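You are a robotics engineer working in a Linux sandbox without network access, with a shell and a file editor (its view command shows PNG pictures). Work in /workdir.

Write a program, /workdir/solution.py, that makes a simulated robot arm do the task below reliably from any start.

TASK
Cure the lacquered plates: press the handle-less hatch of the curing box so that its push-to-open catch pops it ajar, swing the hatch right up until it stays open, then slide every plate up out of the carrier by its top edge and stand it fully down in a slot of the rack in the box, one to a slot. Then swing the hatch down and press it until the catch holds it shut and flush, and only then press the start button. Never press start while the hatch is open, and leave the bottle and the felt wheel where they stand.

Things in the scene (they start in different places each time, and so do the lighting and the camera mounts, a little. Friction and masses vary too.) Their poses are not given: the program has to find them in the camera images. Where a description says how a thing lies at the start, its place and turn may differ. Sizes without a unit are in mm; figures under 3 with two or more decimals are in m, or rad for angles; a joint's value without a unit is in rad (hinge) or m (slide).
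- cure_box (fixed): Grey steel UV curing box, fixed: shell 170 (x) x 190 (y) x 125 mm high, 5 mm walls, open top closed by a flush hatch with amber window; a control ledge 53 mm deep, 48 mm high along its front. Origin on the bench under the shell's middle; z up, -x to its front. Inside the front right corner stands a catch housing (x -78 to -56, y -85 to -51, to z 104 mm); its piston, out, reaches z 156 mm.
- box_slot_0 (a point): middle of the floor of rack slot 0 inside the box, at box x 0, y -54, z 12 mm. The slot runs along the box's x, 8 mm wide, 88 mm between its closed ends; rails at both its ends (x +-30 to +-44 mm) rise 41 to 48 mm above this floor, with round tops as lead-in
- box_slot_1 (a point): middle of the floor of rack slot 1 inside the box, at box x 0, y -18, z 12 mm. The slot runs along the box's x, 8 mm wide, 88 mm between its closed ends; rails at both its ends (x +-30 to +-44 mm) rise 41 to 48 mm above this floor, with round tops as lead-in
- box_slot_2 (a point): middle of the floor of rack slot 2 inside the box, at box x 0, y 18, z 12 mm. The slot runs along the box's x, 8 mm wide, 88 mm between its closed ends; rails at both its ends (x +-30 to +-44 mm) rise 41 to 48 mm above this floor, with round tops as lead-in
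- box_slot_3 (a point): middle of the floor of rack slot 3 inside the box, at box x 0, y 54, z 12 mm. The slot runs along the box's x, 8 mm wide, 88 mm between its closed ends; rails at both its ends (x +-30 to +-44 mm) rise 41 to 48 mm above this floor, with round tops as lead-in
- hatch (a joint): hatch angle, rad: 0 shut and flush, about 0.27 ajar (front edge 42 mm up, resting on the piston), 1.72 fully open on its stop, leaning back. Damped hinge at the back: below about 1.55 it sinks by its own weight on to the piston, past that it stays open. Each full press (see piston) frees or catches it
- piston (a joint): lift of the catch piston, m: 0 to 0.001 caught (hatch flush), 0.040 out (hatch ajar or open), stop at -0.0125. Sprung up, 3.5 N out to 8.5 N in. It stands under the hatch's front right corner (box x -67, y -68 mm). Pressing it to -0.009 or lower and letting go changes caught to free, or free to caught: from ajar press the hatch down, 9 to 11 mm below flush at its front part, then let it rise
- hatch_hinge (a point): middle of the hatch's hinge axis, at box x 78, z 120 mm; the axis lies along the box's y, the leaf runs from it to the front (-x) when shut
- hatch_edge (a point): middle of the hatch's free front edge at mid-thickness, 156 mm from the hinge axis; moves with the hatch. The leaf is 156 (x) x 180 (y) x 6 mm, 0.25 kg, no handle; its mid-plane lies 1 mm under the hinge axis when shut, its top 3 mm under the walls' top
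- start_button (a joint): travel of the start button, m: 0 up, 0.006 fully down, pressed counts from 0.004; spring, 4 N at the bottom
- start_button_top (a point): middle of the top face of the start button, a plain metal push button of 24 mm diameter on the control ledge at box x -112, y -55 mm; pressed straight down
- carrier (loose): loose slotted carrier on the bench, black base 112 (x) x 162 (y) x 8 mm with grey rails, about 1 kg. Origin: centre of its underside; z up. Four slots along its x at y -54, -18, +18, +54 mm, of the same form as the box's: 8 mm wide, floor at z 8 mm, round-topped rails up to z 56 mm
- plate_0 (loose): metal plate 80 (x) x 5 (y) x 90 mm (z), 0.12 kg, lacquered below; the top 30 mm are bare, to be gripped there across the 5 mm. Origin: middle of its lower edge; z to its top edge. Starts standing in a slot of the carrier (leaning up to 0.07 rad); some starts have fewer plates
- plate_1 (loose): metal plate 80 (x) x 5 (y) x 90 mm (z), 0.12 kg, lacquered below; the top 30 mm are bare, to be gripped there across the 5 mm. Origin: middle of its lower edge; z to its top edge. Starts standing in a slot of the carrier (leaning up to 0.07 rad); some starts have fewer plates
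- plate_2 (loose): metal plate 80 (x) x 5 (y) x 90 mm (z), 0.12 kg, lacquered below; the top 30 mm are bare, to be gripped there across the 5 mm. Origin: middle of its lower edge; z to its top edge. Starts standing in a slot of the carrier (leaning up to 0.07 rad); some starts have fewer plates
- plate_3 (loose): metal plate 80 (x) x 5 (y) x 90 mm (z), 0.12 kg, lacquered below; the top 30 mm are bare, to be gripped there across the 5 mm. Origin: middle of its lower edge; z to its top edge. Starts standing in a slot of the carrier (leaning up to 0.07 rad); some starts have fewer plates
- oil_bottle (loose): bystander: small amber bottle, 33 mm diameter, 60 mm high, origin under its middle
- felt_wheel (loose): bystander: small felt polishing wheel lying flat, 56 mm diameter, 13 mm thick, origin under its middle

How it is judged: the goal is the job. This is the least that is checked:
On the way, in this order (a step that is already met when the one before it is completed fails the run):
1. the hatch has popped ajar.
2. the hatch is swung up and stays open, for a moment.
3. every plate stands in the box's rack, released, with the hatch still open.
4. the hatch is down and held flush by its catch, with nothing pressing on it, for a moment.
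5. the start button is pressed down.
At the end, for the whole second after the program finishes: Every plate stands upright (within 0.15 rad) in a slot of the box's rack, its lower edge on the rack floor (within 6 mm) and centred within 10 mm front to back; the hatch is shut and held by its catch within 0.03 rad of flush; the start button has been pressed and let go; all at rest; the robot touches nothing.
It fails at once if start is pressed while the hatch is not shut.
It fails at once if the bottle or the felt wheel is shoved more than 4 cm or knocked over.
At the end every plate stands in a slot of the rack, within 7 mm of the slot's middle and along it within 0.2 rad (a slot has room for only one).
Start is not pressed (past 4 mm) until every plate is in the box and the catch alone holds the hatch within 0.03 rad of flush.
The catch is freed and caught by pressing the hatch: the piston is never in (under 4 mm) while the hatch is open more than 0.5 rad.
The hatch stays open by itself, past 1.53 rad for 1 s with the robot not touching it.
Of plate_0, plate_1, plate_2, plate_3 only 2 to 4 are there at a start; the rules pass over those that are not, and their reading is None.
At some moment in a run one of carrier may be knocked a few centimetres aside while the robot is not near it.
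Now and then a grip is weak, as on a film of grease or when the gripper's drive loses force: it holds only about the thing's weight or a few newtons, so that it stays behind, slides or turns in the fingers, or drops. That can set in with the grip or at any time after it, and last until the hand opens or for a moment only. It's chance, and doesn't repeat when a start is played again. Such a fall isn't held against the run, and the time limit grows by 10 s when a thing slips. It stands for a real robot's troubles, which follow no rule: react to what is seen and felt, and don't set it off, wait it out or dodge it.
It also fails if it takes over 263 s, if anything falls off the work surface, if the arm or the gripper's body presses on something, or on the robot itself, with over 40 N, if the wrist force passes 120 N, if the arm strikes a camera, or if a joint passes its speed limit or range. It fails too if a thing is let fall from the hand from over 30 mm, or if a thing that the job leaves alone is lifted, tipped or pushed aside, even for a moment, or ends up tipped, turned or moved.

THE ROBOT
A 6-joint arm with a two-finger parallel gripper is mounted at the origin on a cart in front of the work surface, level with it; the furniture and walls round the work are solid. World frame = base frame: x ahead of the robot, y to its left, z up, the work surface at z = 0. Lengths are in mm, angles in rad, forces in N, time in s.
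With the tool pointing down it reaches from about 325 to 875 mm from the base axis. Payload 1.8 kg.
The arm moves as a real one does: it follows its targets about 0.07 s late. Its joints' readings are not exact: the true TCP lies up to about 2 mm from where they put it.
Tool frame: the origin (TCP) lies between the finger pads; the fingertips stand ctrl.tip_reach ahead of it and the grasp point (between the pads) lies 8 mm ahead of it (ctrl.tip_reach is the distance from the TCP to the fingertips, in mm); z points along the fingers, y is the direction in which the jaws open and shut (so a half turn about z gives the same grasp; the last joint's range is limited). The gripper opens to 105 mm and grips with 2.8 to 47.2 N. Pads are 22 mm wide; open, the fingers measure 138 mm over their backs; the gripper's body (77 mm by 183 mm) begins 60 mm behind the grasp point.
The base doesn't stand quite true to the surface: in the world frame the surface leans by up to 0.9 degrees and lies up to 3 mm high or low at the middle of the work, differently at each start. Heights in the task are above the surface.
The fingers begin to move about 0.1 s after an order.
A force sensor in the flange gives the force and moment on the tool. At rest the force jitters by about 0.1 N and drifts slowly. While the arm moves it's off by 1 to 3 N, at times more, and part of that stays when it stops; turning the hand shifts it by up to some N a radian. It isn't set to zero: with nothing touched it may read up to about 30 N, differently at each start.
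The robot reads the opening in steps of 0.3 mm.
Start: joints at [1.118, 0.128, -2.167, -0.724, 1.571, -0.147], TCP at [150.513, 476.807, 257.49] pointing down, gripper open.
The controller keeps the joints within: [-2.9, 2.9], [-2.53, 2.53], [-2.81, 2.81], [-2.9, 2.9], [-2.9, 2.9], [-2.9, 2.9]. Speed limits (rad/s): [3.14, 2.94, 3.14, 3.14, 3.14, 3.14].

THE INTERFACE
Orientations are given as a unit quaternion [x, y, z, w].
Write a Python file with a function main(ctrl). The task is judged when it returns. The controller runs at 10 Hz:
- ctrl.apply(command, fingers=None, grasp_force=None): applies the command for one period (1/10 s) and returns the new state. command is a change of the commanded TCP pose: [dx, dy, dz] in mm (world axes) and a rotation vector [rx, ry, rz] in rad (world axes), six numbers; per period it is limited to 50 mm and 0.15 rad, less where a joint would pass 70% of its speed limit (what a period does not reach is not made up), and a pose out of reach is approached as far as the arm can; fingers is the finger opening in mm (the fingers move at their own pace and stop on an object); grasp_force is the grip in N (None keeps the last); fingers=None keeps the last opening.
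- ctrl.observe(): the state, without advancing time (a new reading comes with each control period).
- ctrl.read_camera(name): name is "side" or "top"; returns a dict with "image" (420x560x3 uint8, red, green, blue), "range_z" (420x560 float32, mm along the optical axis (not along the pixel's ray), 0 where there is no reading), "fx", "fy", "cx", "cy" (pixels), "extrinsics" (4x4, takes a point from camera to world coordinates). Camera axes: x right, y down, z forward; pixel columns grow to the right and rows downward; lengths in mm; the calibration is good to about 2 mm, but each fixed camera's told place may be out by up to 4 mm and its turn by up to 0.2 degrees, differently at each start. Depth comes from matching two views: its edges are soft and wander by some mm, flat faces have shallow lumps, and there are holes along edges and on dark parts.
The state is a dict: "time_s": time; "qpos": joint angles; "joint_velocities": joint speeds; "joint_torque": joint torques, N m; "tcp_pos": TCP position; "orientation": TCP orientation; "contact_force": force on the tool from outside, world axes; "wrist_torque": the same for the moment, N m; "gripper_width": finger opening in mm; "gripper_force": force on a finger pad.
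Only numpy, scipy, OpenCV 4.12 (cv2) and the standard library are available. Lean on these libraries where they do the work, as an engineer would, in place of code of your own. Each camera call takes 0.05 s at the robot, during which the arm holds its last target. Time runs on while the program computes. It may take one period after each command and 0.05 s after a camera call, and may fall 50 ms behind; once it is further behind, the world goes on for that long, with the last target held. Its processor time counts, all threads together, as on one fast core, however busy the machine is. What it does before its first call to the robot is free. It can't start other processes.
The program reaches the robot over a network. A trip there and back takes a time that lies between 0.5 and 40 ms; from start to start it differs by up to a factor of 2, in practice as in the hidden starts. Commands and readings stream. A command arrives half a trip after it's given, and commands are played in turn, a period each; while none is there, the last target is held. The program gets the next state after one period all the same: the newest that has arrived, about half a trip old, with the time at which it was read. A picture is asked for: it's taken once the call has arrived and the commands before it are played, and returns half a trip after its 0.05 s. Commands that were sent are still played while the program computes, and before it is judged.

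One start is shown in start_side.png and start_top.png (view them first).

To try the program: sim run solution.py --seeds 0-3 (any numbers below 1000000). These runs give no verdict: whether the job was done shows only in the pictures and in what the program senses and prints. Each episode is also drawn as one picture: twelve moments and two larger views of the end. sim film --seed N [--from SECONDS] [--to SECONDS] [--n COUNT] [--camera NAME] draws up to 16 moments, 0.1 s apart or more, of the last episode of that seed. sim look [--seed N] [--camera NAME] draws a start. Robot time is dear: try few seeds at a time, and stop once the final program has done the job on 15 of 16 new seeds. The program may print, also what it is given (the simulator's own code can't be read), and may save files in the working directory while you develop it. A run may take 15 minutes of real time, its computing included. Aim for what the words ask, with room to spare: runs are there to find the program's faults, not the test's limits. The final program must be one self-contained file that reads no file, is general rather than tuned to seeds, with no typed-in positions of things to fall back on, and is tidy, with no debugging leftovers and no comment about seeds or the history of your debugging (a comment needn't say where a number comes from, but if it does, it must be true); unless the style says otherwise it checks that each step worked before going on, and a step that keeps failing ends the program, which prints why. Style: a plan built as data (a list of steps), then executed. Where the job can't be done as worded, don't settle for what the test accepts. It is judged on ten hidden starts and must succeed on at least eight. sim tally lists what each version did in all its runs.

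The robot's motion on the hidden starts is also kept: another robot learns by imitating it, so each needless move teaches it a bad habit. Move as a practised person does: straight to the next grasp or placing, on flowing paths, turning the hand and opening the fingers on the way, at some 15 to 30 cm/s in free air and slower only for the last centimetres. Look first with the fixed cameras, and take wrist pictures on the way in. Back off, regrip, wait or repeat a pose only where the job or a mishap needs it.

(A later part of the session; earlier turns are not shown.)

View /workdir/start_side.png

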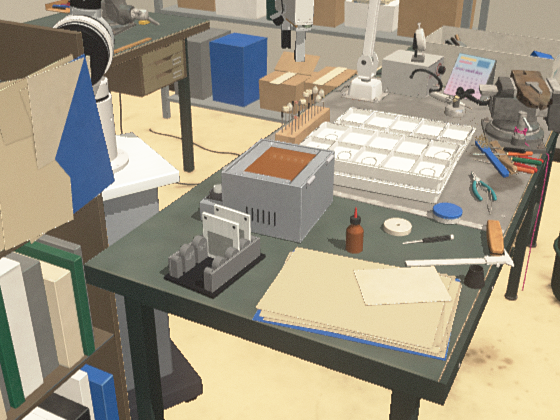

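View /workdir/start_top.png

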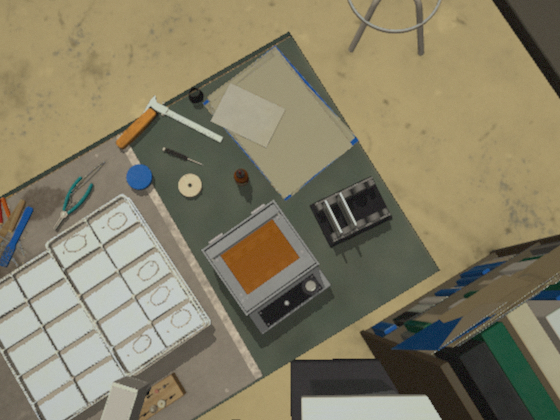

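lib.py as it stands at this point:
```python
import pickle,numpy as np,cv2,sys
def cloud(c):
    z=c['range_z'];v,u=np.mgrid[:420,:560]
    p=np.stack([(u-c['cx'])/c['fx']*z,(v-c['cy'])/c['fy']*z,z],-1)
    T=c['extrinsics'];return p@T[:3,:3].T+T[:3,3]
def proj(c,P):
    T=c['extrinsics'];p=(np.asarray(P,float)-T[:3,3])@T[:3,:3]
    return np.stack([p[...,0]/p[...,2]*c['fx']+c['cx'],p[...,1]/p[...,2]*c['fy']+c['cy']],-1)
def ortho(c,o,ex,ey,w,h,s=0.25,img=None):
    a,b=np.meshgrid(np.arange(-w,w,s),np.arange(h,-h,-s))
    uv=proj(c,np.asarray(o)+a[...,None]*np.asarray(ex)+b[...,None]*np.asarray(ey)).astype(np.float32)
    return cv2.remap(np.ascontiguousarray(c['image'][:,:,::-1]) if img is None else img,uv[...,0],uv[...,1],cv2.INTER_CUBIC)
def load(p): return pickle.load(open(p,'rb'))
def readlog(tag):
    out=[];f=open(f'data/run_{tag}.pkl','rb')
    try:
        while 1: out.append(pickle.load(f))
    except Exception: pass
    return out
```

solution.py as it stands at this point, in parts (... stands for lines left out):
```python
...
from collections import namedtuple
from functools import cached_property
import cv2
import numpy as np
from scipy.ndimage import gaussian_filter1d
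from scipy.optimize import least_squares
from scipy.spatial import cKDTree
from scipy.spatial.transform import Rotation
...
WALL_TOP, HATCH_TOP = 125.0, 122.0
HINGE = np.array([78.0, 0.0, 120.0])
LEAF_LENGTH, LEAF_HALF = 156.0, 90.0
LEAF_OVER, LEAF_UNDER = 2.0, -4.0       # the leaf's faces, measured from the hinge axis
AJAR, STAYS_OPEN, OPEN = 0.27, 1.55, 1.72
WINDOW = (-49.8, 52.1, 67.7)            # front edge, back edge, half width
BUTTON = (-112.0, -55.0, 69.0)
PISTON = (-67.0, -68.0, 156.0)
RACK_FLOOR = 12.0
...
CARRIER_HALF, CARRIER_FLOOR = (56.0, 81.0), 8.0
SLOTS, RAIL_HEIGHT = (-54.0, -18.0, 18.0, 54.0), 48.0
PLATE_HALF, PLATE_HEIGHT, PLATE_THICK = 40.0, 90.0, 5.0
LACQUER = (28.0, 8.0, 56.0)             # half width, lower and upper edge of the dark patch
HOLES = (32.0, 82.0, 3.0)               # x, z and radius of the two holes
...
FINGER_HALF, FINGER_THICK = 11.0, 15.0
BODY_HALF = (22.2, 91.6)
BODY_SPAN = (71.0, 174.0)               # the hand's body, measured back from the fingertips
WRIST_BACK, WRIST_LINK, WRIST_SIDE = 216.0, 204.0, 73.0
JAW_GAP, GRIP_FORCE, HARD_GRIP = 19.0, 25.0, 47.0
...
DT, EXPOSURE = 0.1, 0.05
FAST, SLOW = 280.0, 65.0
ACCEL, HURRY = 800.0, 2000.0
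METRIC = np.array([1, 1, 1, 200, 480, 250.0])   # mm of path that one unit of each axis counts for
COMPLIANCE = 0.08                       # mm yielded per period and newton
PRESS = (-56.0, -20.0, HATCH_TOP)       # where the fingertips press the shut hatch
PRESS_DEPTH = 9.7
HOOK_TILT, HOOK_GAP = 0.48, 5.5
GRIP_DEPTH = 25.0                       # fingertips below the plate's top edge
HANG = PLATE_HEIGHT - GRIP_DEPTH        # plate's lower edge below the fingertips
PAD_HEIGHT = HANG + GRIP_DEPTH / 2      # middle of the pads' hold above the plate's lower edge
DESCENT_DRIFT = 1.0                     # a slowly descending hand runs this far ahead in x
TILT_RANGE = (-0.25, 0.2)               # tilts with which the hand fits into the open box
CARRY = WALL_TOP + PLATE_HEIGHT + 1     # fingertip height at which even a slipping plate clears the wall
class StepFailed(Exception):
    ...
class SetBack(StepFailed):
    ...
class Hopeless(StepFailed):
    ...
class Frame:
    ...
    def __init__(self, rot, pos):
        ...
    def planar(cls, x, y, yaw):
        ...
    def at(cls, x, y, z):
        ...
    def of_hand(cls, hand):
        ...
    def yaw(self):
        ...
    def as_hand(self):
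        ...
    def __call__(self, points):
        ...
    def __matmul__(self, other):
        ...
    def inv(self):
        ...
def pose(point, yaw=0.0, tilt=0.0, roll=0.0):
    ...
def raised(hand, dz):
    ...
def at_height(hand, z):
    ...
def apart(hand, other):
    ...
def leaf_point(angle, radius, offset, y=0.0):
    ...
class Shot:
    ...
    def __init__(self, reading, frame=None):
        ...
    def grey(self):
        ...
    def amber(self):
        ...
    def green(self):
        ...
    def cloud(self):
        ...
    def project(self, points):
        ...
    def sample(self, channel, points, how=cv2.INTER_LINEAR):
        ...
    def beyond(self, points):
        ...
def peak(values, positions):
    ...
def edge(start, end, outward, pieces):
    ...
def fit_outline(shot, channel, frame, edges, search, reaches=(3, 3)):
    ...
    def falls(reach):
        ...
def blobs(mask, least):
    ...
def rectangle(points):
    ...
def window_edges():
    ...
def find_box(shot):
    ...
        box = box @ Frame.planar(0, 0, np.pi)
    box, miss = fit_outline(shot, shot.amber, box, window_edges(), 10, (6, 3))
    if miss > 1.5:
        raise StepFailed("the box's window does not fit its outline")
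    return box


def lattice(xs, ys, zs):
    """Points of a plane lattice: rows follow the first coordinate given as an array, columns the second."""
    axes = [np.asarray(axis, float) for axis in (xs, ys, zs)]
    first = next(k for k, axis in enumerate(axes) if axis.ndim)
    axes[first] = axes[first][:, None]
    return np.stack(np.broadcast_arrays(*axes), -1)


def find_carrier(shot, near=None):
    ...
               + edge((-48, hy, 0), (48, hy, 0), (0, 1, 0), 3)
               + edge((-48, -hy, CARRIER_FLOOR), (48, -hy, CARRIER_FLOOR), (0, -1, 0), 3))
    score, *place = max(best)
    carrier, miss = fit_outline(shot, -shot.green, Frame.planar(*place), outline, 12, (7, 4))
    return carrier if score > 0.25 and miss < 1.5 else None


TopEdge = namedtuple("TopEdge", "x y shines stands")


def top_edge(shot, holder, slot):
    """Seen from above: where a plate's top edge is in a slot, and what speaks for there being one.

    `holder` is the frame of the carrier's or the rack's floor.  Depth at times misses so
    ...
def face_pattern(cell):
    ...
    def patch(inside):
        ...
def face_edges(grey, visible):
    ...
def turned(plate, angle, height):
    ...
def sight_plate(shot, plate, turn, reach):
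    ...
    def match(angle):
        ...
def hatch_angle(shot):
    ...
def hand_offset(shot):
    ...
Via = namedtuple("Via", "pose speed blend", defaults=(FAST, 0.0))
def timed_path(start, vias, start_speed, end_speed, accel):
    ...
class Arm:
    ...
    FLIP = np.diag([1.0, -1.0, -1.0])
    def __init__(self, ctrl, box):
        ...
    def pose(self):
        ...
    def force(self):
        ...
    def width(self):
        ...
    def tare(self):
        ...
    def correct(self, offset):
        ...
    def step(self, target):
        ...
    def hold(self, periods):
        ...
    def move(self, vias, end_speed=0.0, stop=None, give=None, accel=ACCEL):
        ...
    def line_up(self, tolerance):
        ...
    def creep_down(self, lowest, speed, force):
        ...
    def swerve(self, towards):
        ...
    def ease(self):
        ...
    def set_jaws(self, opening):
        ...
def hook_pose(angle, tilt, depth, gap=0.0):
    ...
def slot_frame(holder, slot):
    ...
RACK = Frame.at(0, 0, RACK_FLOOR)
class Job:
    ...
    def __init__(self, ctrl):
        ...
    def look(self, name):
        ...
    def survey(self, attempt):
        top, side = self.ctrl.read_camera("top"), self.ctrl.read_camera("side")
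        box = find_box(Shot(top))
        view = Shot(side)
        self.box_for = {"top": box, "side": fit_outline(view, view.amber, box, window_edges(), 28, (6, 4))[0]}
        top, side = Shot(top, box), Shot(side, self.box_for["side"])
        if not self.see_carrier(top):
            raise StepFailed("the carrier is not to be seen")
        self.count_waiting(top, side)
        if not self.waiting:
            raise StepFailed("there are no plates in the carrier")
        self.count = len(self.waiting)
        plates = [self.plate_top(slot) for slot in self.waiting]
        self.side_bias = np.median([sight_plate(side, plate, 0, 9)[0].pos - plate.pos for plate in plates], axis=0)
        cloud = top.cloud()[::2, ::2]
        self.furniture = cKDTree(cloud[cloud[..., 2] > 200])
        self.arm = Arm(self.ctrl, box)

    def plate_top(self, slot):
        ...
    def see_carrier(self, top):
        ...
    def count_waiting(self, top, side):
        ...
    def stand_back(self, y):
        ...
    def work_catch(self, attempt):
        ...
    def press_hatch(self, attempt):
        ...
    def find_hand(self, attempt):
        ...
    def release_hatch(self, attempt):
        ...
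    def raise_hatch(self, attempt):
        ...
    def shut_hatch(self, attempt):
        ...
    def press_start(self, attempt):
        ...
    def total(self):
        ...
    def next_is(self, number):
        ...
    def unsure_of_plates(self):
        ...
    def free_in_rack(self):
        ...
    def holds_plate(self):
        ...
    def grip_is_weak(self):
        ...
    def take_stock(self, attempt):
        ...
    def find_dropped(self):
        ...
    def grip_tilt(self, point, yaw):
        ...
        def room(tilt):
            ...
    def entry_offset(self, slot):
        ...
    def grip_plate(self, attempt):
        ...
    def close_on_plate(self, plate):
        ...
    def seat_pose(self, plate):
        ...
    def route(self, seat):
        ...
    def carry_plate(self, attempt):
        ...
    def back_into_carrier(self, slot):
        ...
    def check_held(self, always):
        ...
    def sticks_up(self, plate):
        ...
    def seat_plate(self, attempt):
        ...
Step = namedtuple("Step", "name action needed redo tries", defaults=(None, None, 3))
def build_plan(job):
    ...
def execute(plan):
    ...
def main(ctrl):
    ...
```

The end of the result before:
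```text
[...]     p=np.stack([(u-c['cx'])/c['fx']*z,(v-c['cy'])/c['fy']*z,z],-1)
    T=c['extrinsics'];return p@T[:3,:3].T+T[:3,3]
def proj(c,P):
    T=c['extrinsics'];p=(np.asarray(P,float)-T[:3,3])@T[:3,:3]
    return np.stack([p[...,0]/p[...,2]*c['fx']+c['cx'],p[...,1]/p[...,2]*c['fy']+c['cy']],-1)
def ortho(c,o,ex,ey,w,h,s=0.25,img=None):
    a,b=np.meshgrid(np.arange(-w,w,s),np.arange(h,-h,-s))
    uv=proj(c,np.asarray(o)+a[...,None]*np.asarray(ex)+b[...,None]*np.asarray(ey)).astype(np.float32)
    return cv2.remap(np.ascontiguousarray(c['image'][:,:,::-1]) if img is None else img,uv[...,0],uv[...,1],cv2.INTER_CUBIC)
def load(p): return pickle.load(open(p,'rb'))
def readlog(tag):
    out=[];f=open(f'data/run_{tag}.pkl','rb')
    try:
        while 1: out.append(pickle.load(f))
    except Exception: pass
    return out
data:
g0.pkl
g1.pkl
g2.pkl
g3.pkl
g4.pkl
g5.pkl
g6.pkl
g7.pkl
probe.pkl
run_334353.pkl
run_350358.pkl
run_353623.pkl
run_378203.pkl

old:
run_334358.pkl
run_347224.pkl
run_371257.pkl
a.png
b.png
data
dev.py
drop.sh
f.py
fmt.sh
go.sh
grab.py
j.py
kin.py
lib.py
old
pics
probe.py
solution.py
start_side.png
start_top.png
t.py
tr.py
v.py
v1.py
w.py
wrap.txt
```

```bash
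cd /workdir && cat > h.py <<'E'
from lib import *
import glob, solution as S
np.set_printoptions(precision=1,suppress=True,linewidth=220)
ims=[]
for p in sorted(glob.glob('data/run_*')+glob.glob('old/run_*')):
    out=[];f=open(p,'rb')
    try:
        while 1: out.append(pickle.load(f))
    except Exception: pass
    C=[e for e in out if e[0]=='c']
    box=S.find_box(S.Shot(C[0][4]));v=S.Shot(C[1][4])
    sb,miss=S.fit_outline(v, v.amber, box, S.window_edges(), 28, (6, 4))
    print(p,(box.inv()@sb).pos,'miss %.1f'%miss)
    for e in C:
        if e[3]=='side' and any(k in e[1] for k in('survey','release_hatch','raise_hatch','shut_hatch')):
            sh=S.Shot(e[4],sb)
            radius, y = (part.ravel() for part in np.meshgrid(np.linspace(70, 145, 8), np.linspace(-75, 75, 12)))
            A=np.array([0,.1,.2,.27,.34,1.72])
            g=sh.beyond(S.leaf_point(A[:, None], radius, S.LEAF_OVER, y))
            print('  ',e[1][1][:7],'%.2f'%S.hatch_angle(sh),np.fmin(np.abs(g),20).mean(1),'nan',np.isnan(g).mean(1),'med',np.nanmedian(g,1))
            if '334353' in p and 'release_hatch' in e[1]:
                c=sh.project(np.array([0,0,130.])).astype(int);sl=np.s_[c[1]-60:c[1]+60,c[0]-70:c[0]+70]
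                d=sh.depth[sl];m=np.median(d[d>0]);dd=cv2.applyColorMap(np.uint8(np.clip((d-m)*.8+128,0,255)),cv2.COLORMAP_JET);dd[d==0]=0
                ims.append(np.vstack([sh.image[sl][...,::-1],dd]))
cv2.imwrite('a.png',cv2.resize(np.hstack(ims),None,fx=3,fy=3,interpolation=0))
E
python3 h.py
```

View /workdir/a.png

```text
data/run_334353.pkl [  6.  -18.4   0. ] miss 1.8
   g 0.00 [19.9 20.  20.  20.  20.  20. ] nan [0.1 0.3 0.2 0.3 0.4 0.2] med [ 30.8  58.   87.2 104.6 125.1 594.8]
   release 0.12 [17.1 10.4 16.4 20.  20.  20. ] nan [0.1 0.  0.  0.1 0.2 0.2] med [-17.5  -1.1  19.1  34.5  49.1 589.6]
   release 0.00 [19.6 20.  20.  20.  20.  20. ] nan [0.  0.2 0.2 0.2 0.3 0.2] med [ 26.3  53.5  81.2 103.1 119.5 576.8]
   release 0.14 [16.1 11.7 15.6 20.  20.  20. ] nan [0.1 0.1 0.1 0.1 0.2 0.2] med [-15.2  -0.4  18.3  34.2  50.7 584. ]
   raise_h 1.56 [20. 20. 20. 20. 20. 20.] nan [0.  0.2 0.2 0.2 0.3 0.3] med [ 93.5 115.9 146.3 173.1 196.   56.8]
   shut_ha 0.00 [19.2 20.  20.  20.  20.  20. ] nan [0.  0.1 0.2 0.2 0.3 0.1] med [ 25.   54.2  80.6 100.2 117.1 589.1]
data/run_350358.pkl [-16.9  18.6   0. ] miss 1.5
   g 0.08 [19.1  7.9 18.8 19.9 20.  20. ] nan [0.  0.1 0.2 0.3 0.4 0.2] med [-24.1   2.   25.9  43.7  62.3 549.7]
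   release 0.38 [19.8 19.7 19.7 19.  10.9 20. ] nan [0.1 0.1 0.  0.  0.1 0.1] med [-74.2 -57.8 -39.1 -25.4  -8.5 549.1]
   raise_h 1.72 [17.6 19.4 20.  20.  20.  10.1] nan [0.  0.1 0.2 0.3 0.3 0.2] med [ 50.6  59.9  82.3 108.1 125.   -5.2]
   shut_ha 0.10 [19.9  7.9 18.1 19.7 20.  20. ] nan [0.  0.1 0.2 0.4 0.3 0.2] med [-26.4  -1.5  23.3  35.9  59.1 543.8]
data/run_353623.pkl [0.8 5.3 0. ] miss 0.8
   g 0.02 [ 7.2 17.4 20.  20.  20.  20. ] nan [0.  0.1 0.3 0.3 0.3 0.1] med [ -6.6  20.   47.   67.3  94.9 607.6]
   release 0.26 [19.6 19.8 14.5  6.3 15.6 20. ] nan [0.1 0.1 0.  0.  0.2 0.1] med [-54.1 -36.6 -15.4   0.5  15.3 601.1]
   raise_h 1.62 [19.4 19.8 20.  20.  20.  19.6] nan [0.  0.1 0.2 0.3 0.3 0.3] med [ 63.7  80.1 112.2 133.1 160.9  40.6]
   shut_ha 0.02 [ 5.  18.3 20.  20.  20.  20. ] nan [0.  0.1 0.3 0.3 0.3 0.1] med [ -2.9  23.   49.3  69.9  93.  589.2]
data/run_378203.pkl [  0.  -15.8   0. ] miss 1.7
   g 0.00 [12.2 20.  20.  20.  20.  20. ] nan [0.  0.1 0.2 0.3 0.3 0.2] med [ 12.1  38.7  62.3  80.9 100.4 467.5]
   release 0.20 [19.7 17.3  3.4 15.5 20.  20. ] nan [0.1 0.  0.  0.1 0.2 0.1] med [-38.5 -19.3   0.4  14.2  29.7 486.7]
   raise_h 1.64 [19.9 20.  20.  20.  20.  19.7] nan [0.1 0.2 0.3 0.3 0.4 0.1] med [ 75.2  92.9 122.9 141.  154.4  28.1]
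   shut_ha 0.00 [ 9.8 19.9 20.  20.  20.  20. ] nan [0.  0.1 0.3 0.3 0.3 0.1] med [  9.8  34.6  60.9  78.7  92.7 520.4]
old/run_334358.pkl [-0.9 -0.7 -0. ] miss 0.9
   g 0.02 [ 5.5 16.5 20.  20.  20.  20. ] nan [0.  0.  0.2 0.2 0.2 0.1] med [ -4.6  18.6  44.4  60.9  81.8 466.6]
   release 0.28 [19.8 19.7 15.3  3.9 13.2 20. ] nan [0.1 0.1 0.  0.  0.1 0.1] med [-51.  -35.5 -16.7  -1.9  13.  456.7]
   raise_h 1.66 [19.7 19.8 20.  20.  20.  19.1] nan [0.  0.1 0.2 0.2 0.2 0.1] med [ 77.   81.5  98.5 126.4 152.9  22. ]
   shut_ha 0.00 [ 3.5 18.2 20.  20.  20.  20. ] nan [0.  0.  0.2 0.2 0.1 0.1] med [ -2.2  20.8  45.7  63.3  86.  468. ]
old/run_347224.pkl [ 9.6 -9.1 -0. ] miss 1.5
   g 0.00 [12.9 20.  20.  20.  20.  20. ] nan [0.  0.1 0.2 0.1 0.1 0.1] med [ 13.2  39.3  63.3  84.  120.3 552.3]
   release 0.20 [19.3 16.8  4.8 17.1 20.  20. ] nan [0.1 0.1 0.  0.  0.1 0.2] med [-35.3 -21.7   2.9  18.5  34.1 572.7]
   raise_h 1.60 [19.9 20.  20.  20.  20.  20. ] nan [0.  0.1 0.2 0.1 0.2 0.3] med [ 88.1  95.4 126.9 165.6 189.3  56.6]
   shut_ha 0.00 [11.3 20.  20.  20.  20.  20. ] nan [0.  0.1 0.2 0.1 0.2 0.1] med [ 11.5  37.7  62.6  89.1 111.4 557.1]
old/run_371257.pkl [0.2 4.4 0. ] miss 0.9
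   g 0.06 [13.5 12.7 19.7 20.  20.  20. ] nan [0.  0.1 0.2 0.1 0.3 0.1] med [-14.7  12.4  36.5  60.7  80.2 523.7]
   release 0.34 [19.6 19.5 19.4 13.4  7.8 20. ] nan [0.1 0.  0.  0.  0.2 0.2] med [-64.7 -46.6 -28.4 -14.4   1.1 538.8]
   raise_h 1.68 [18.4 19.8 20.  20.  20.  13. ] nan [0.  0.1 0.3 0.2 0.3 0.2] med [ 55.7  63.3  91.3 120.  140.   11.2]
   shut_ha 0.04 [13.2 13.  19.7 20.  20.  20. ] nan [0.  0.1 0.3 0.2 0.3 0.1] med [-13.9  12.7  36.4  56.9  73.2 529.7]
```

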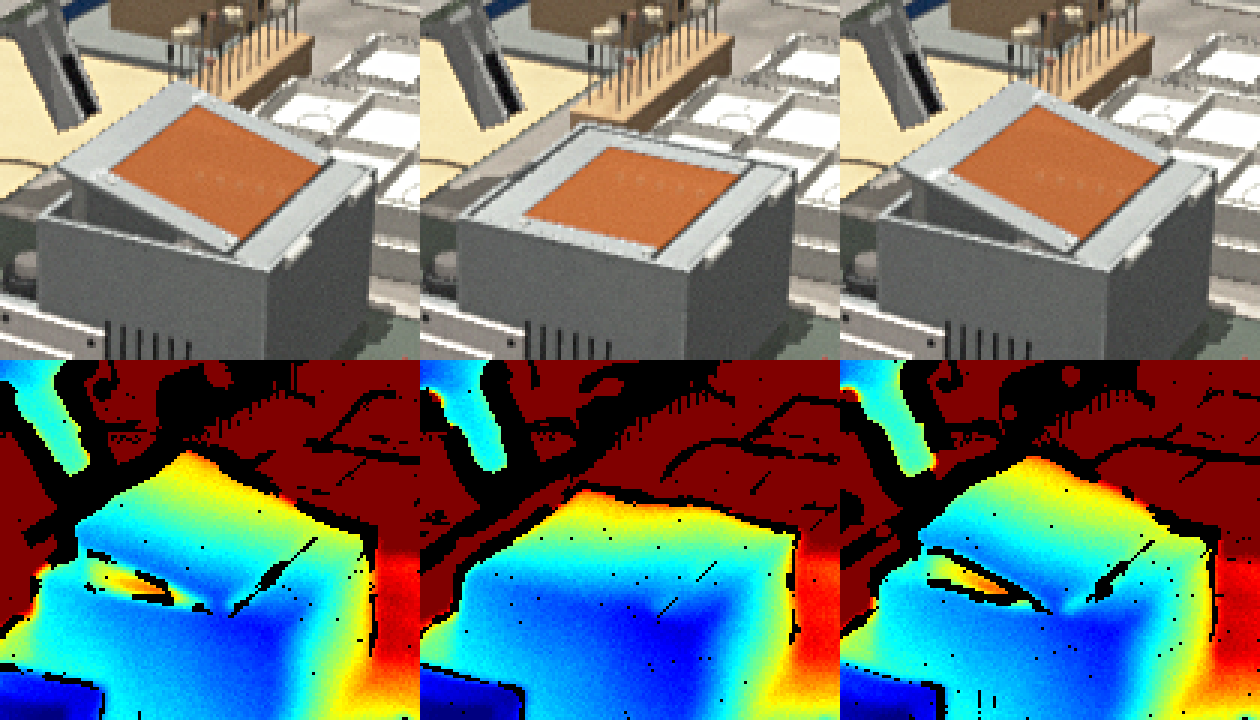

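```bash
cd /workdir && python3 - <<'E'
s=open('solution.py').read()
a='''TopEdge = namedtuple('''
b='''def lattice(xs, ys, zs):'''
new='''def align_box(shot, box):
    """The shut box's frame as another camera sees it: the window gives the direction, depth the distance."""
    hatch = lattice(np.arange(-50, 51, 5), np.arange(-65, 66, 5), HATCH_TOP)
    for search in (28, 8):
        box = fit_outline(shot, shot.amber, box, window_edges(), search, (6, 4))[0]
        sight = box(hatch.mean((0, 1))) - shot.eye.pos
        box = Frame(box.rot, box.pos + np.nanmedian(shot.beyond(box(hatch))) * sight / (sight @ shot.eye.rot[:, 2]))
    return fit_outline(shot, shot.amber, box, window_edges(), 4)[0]


'''
s=s.replace(b,new+b)
s=s.replace('''        view = Shot(side)
        self.box_for = {"top": box, "side": fit_outline(view, view.amber, box, window_edges(), 28, (6, 4))[0]}
''','''        self.box_for = {"top": box, "side": align_box(Shot(side), box)}
''')
open('solution.py','w').write(s)
h=open('h.py').read()
h=h.replace("sb,miss=S.fit_outline(v, v.amber, box, S.window_edges(), 28, (6, 4))","sb=S.align_box(v,box);miss=S.fit_outline(v, v.amber, sb, S.window_edges(), 4)[1]").replace(".34,1.72",".34,1.6,1.67,1.72").replace(",'nan',np.isnan(g).mean(1)","")
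open('h.py','w').write(h)
E
python3 h.py
cat > h2.py <<'E'
from lib import *
import glob, solution as S
np.set_printoptions(precision=1,suppress=True,linewidth=220)
class C:
    tip_reach=19
    def __init__(s,t,d,st): s.r={'top':t,'side':d};s.st=st
    def read_camera(s,n): return s.r[n]
    def observe(s): return s.st
new=S.align_box
old=lambda v,box:S.fit_outline(v, v.amber, box, S.window_edges(), 28, (6, 4))[0]
st=None
def pairs():
    global st
    for p in sorted(glob.glob('data/run_*')+glob.glob('old/run_*')):
        f=open(p,'rb');a=pickle.load(f);b=pickle.load(f);st=a[2];yield p,a[4],b[4]
    for p in sorted(glob.glob('data/g*.pkl')):
        d=load(p)
        try: yield p,d['top'],d['side']
        except Exception as e: print(p,type(d),e)
for p,t,d in pairs():
    o=[]
    for f in(old,new):
        S.align_box=f;j=S.Job(C(t,d,st));j.survey(0);sh=S.Shot(d,j.box_for['side'])
        o+=[list(j.waiting),j.side_bias,(j.box_for['top'].inv()@j.box_for['side']).pos,'%.2f'%S.hatch_angle(sh),'|']
    print(p,*o)
E
python3 h2.py
```

```text
data/run_334353.pkl [ -5.9   7.8 -13.2] miss 0.7
   g 0.00 [ 7.2 19.4 20.  20.  20.  20.  20.  20. ] med [ -0.7  26.2  53.2  72.7  94.3 602.  567.7 543.8]
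   release 0.26 [19.  19.8 13.2  6.8 16.9 20.  20.  20. ] med [-47.8 -32.2 -13.8   2.2  17.5 540.  545.3 542. ]
   release 0.02 [ 7.3 18.3 20.  20.  20.  20.  20.  20. ] med [ -5.9  22.4  49.3  68.6 106.2 570.4 553.7 528.7]
   release 0.26 [19.5 19.6 12.6  7.6 15.8 20.  20.  20. ] med [-48.3 -34.8 -12.5   2.5  16.1 536.  549.3 543.7]
   raise_h 1.66 [19.5 19.9 20.  20.  20.  18.5  6.9 17.4] med [ 67.3  81.7 110.7 145.1 156.7 -21.4   1.7  21.8]
   shut_ha 0.02 [ 7.5 17.7 20.  20.  20.  20.  20.  20. ] med [ -6.7  22.2  47.3  68.5  85.1 533.8 547.7 517.1]
data/run_350358.pkl [-9.9  2.1  8.1] miss 0.8
   g 0.02 [ 5.5 18.4 20.  20.  20.  20.  20.  20. ] med [ -3.8  21.6  45.9  62.   82.1 535.9 562.7 579.2]
   release 0.28 [19.4 19.7 16.3  6.6 13.  20.  20.  20. ] med [-55.1 -37.1 -18.4  -4.6  12.1 526.4 555.9 569.4]
   raise_h 1.68 [19.6 19.8 20.  20.  20.  19.1  6.5 16.8] med [ 67.3  78.8 103.  127.7 145.7 -28.7  -1.   17.3]
   shut_ha 0.02 [ 6.9 17.  20.  20.  20.  20.  20.  20. ] med [ -7.   18.3  41.5  60.3  80.3 525.8 550.9 570.5]
data/run_353623.pkl [2.5 0.9 2.1] miss 0.7
   g 0.00 [ 5.  19.2 20.  20.  20.  20.  20.  20. ] med [ -1.4  25.   51.4  72.3 100.2 563.8 591.5 614.6]
   release 0.24 [19.3 19.6 10.2  8.4 18.3 20.  20.  20. ] med [-49.1 -31.1  -9.8   6.2  20.5 560.8 582.  604.3]
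   raise_h 1.62 [19.6 19.8 20.  20.  20.  11.9 17.  19.9] med [ 67.2  85.4 116.2 138.3 170.7  -5.8  22.9  46.8]
   shut_ha 0.00 [ 4.6 19.7 20.  20.  20.  20.  20.  20. ] med [  2.4  28.4  54.5  75.9  98.2 560.5 584.9 594.8]
data/run_378203.pkl [-5.7 -5.5 -5.5] miss 0.9
   g 0.00 [ 3.5 18.9 20.  20.  20.  20.  20.  20. ] med [ -1.   24.7  49.2  67.9  87.4 532.9 473.5 452.1]
   release 0.24 [19.4 19.9 13.1  6.1 16.4 20.  20.  20. ] med [-51.4 -33.1 -13.2   1.7  16.4 531.2 485.2 477.5]
   raise_h 1.68 [19.6 20.  20.  20.  20.  16.8  6.3 13.4] med [ 65.1  81.9 108.9 128.  141.4 -18.5   0.1  13.1]
   shut_ha 0.02 [ 4.4 18.5 20.  20.  20.  20.  20.  20. ] med [ -3.1  21.4  46.3  65.5  79.7 541.4 537.6 482.1]
old/run_334358.pkl [ 0.1 -2.9  1.2] miss 0.8
   g 0.00 [ 3.9 17.8 20.  20.  20.  20.  20.  20. ] med [ -1.7  22.3  47.1  63.6  84.6 486.2 484.5 469.3]
   release 0.26 [19.8 19.4 13.5  3.7 15.5 20.  20.  20. ] med [-48.3 -32.7 -13.8   1.   15.8 477.7 467.2 455.9]
   raise_h 1.66 [19.7 19.9 20.  20.  20.  16.4  7.8 19.7] med [ 79.7  84.2 101.3 132.1 155.9 -17.8   5.5  25.2]
   shut_ha 0.00 [ 3.1 19.2 20.  20.  20.  20.  20.  20. ] med [  0.6  23.9  48.6  66.1  88.  490.5 481.6 480.8]
old/run_347224.pkl [ 5.4  2.  -5.4] miss 0.7
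   g 0.00 [ 5.4 18.  20.  20.  20.  20.  20.  20. ] med [ -0.4  27.1  48.   71.   95.4 544.7 542.9 527.4]
   release 0.24 [19.5 19.1 10.5  6.3 17.8 20.  20.  20. ] med [-48.6 -34.6 -10.8   5.   21.  556.4 563.4 554.9]
   raise_h 1.64 [19.5 19.9 20.  20.  20.  13.4 14.1 20. ] med [ 75.2  82.5 113.5 152.  176.4 -11.3  15.3  41.2]
   shut_ha 0.00 [ 4.4 18.3 20.  20.  20.  20.  20.  20. ] med [ -1.8  24.7  49.7  72.6  98.6 562.4 558.5 541.4]
old/run_371257.pkl [ 4.2 -2.9  3.8] miss 0.5
   g 0.02 [ 7.5 17.4 20.  20.  20.  20.  20.  20. ] med [ -5.5  21.9  45.8  71.   88.  549.3 522.3 534.1]
   release 0.28 [19.7 19.2 16.3  6.7 12.3 20.  20.  20. ] med [-55.5 -37.4 -19.7  -4.9   9.7 585.2 536.2 542.1]
   raise_h 1.66 [19.2 19.9 20.  20.  20.  13.2  8.5 18.4] med [ 65.3  69.  105.2 131.  149.9 -13.3   5.5  21.3]
   shut_ha 0.02 [ 6. 18. 20. 20. 20. 20. 20. 20.] med [ -5.1  22.4  46.3  66.3  82.4 546.1 535.9 538.1]
data/run_334353.pkl [0, 1, 2, 3] [ 1.4 -0.1  3.5] [  6.  -18.4   0. ] 0.00 | [0, 1, 2, 3] [-2.3  0.1 -0.8] [ -5.9   7.8 -13.2] 0.00 |
data/run_350358.pkl [1, 2, 3] [ 0.7  0.  -0.8] [-16.9  18.6   0. ] 0.08 | [1, 2, 3] [0.1 0.  0.2] [-9.9  2.1  8.1] 0.02 |
data/run_353623.pkl [0, 2, 3] [-0.9 -0.1  0.7] [0.8 5.3 0. ] 0.02 | [0, 2, 3] [-0.2 -0.   1.5] [2.5 0.9 2.1] 0.00 |
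data/run_378203.pkl [1, 2, 3] [0.2 0.  3.3] [  0.  -15.8   0. ] 0.00 | [1, 2, 3] [-0.8 -0.   1.6] [-5.7 -5.5 -5.5] 0.00 |
old/run_334358.pkl [0, 1, 2, 3] [-0.3 -0.   1.5] [-0.9 -0.7 -0. ] 0.02 | [0, 1, 2, 3] [-0.2 -0.   1.9] [ 0.1 -2.9  1.2] 0.00 |
old/run_347224.pkl [0, 1, 2, 3] [-0.6 -0.   2. ] [ 9.6 -9.1 -0. ] 0.00 | [0, 1, 2, 3] [-1.9 -0.   0.4] [ 5.4  2.  -5.4] 0.00 |
old/run_371257.pkl [0, 1, 2, 3] [-1.2  0.1 -1.6] [0.2 4.4 0. ] 0.06 | [0, 1, 2, 3] [-0.9  0.  -0.1] [ 4.2 -2.9  3.8] 0.02 |
Traceback (most recent call last):
  File "/workdir/h2.py", line 23, in <module>
    S.align_box=f;j=S.Job(C(t,d,st));j.survey(0);sh=S.Shot(d,j.box_for['side'])
                                     ~~~~~~~~^^^
  File "/workdir/solution.py", line 630, in survey
    box = find_box(Shot(top))
                   ~~~~^^^^^
  File "/workdir/solution.py", line 141, in __init__
    self.image, self.depth = reading["image"], reading["range_z"]
                             ~~~~~~~^^^^^^^^^
TypeError: list indices must be integers or slices, not str
```

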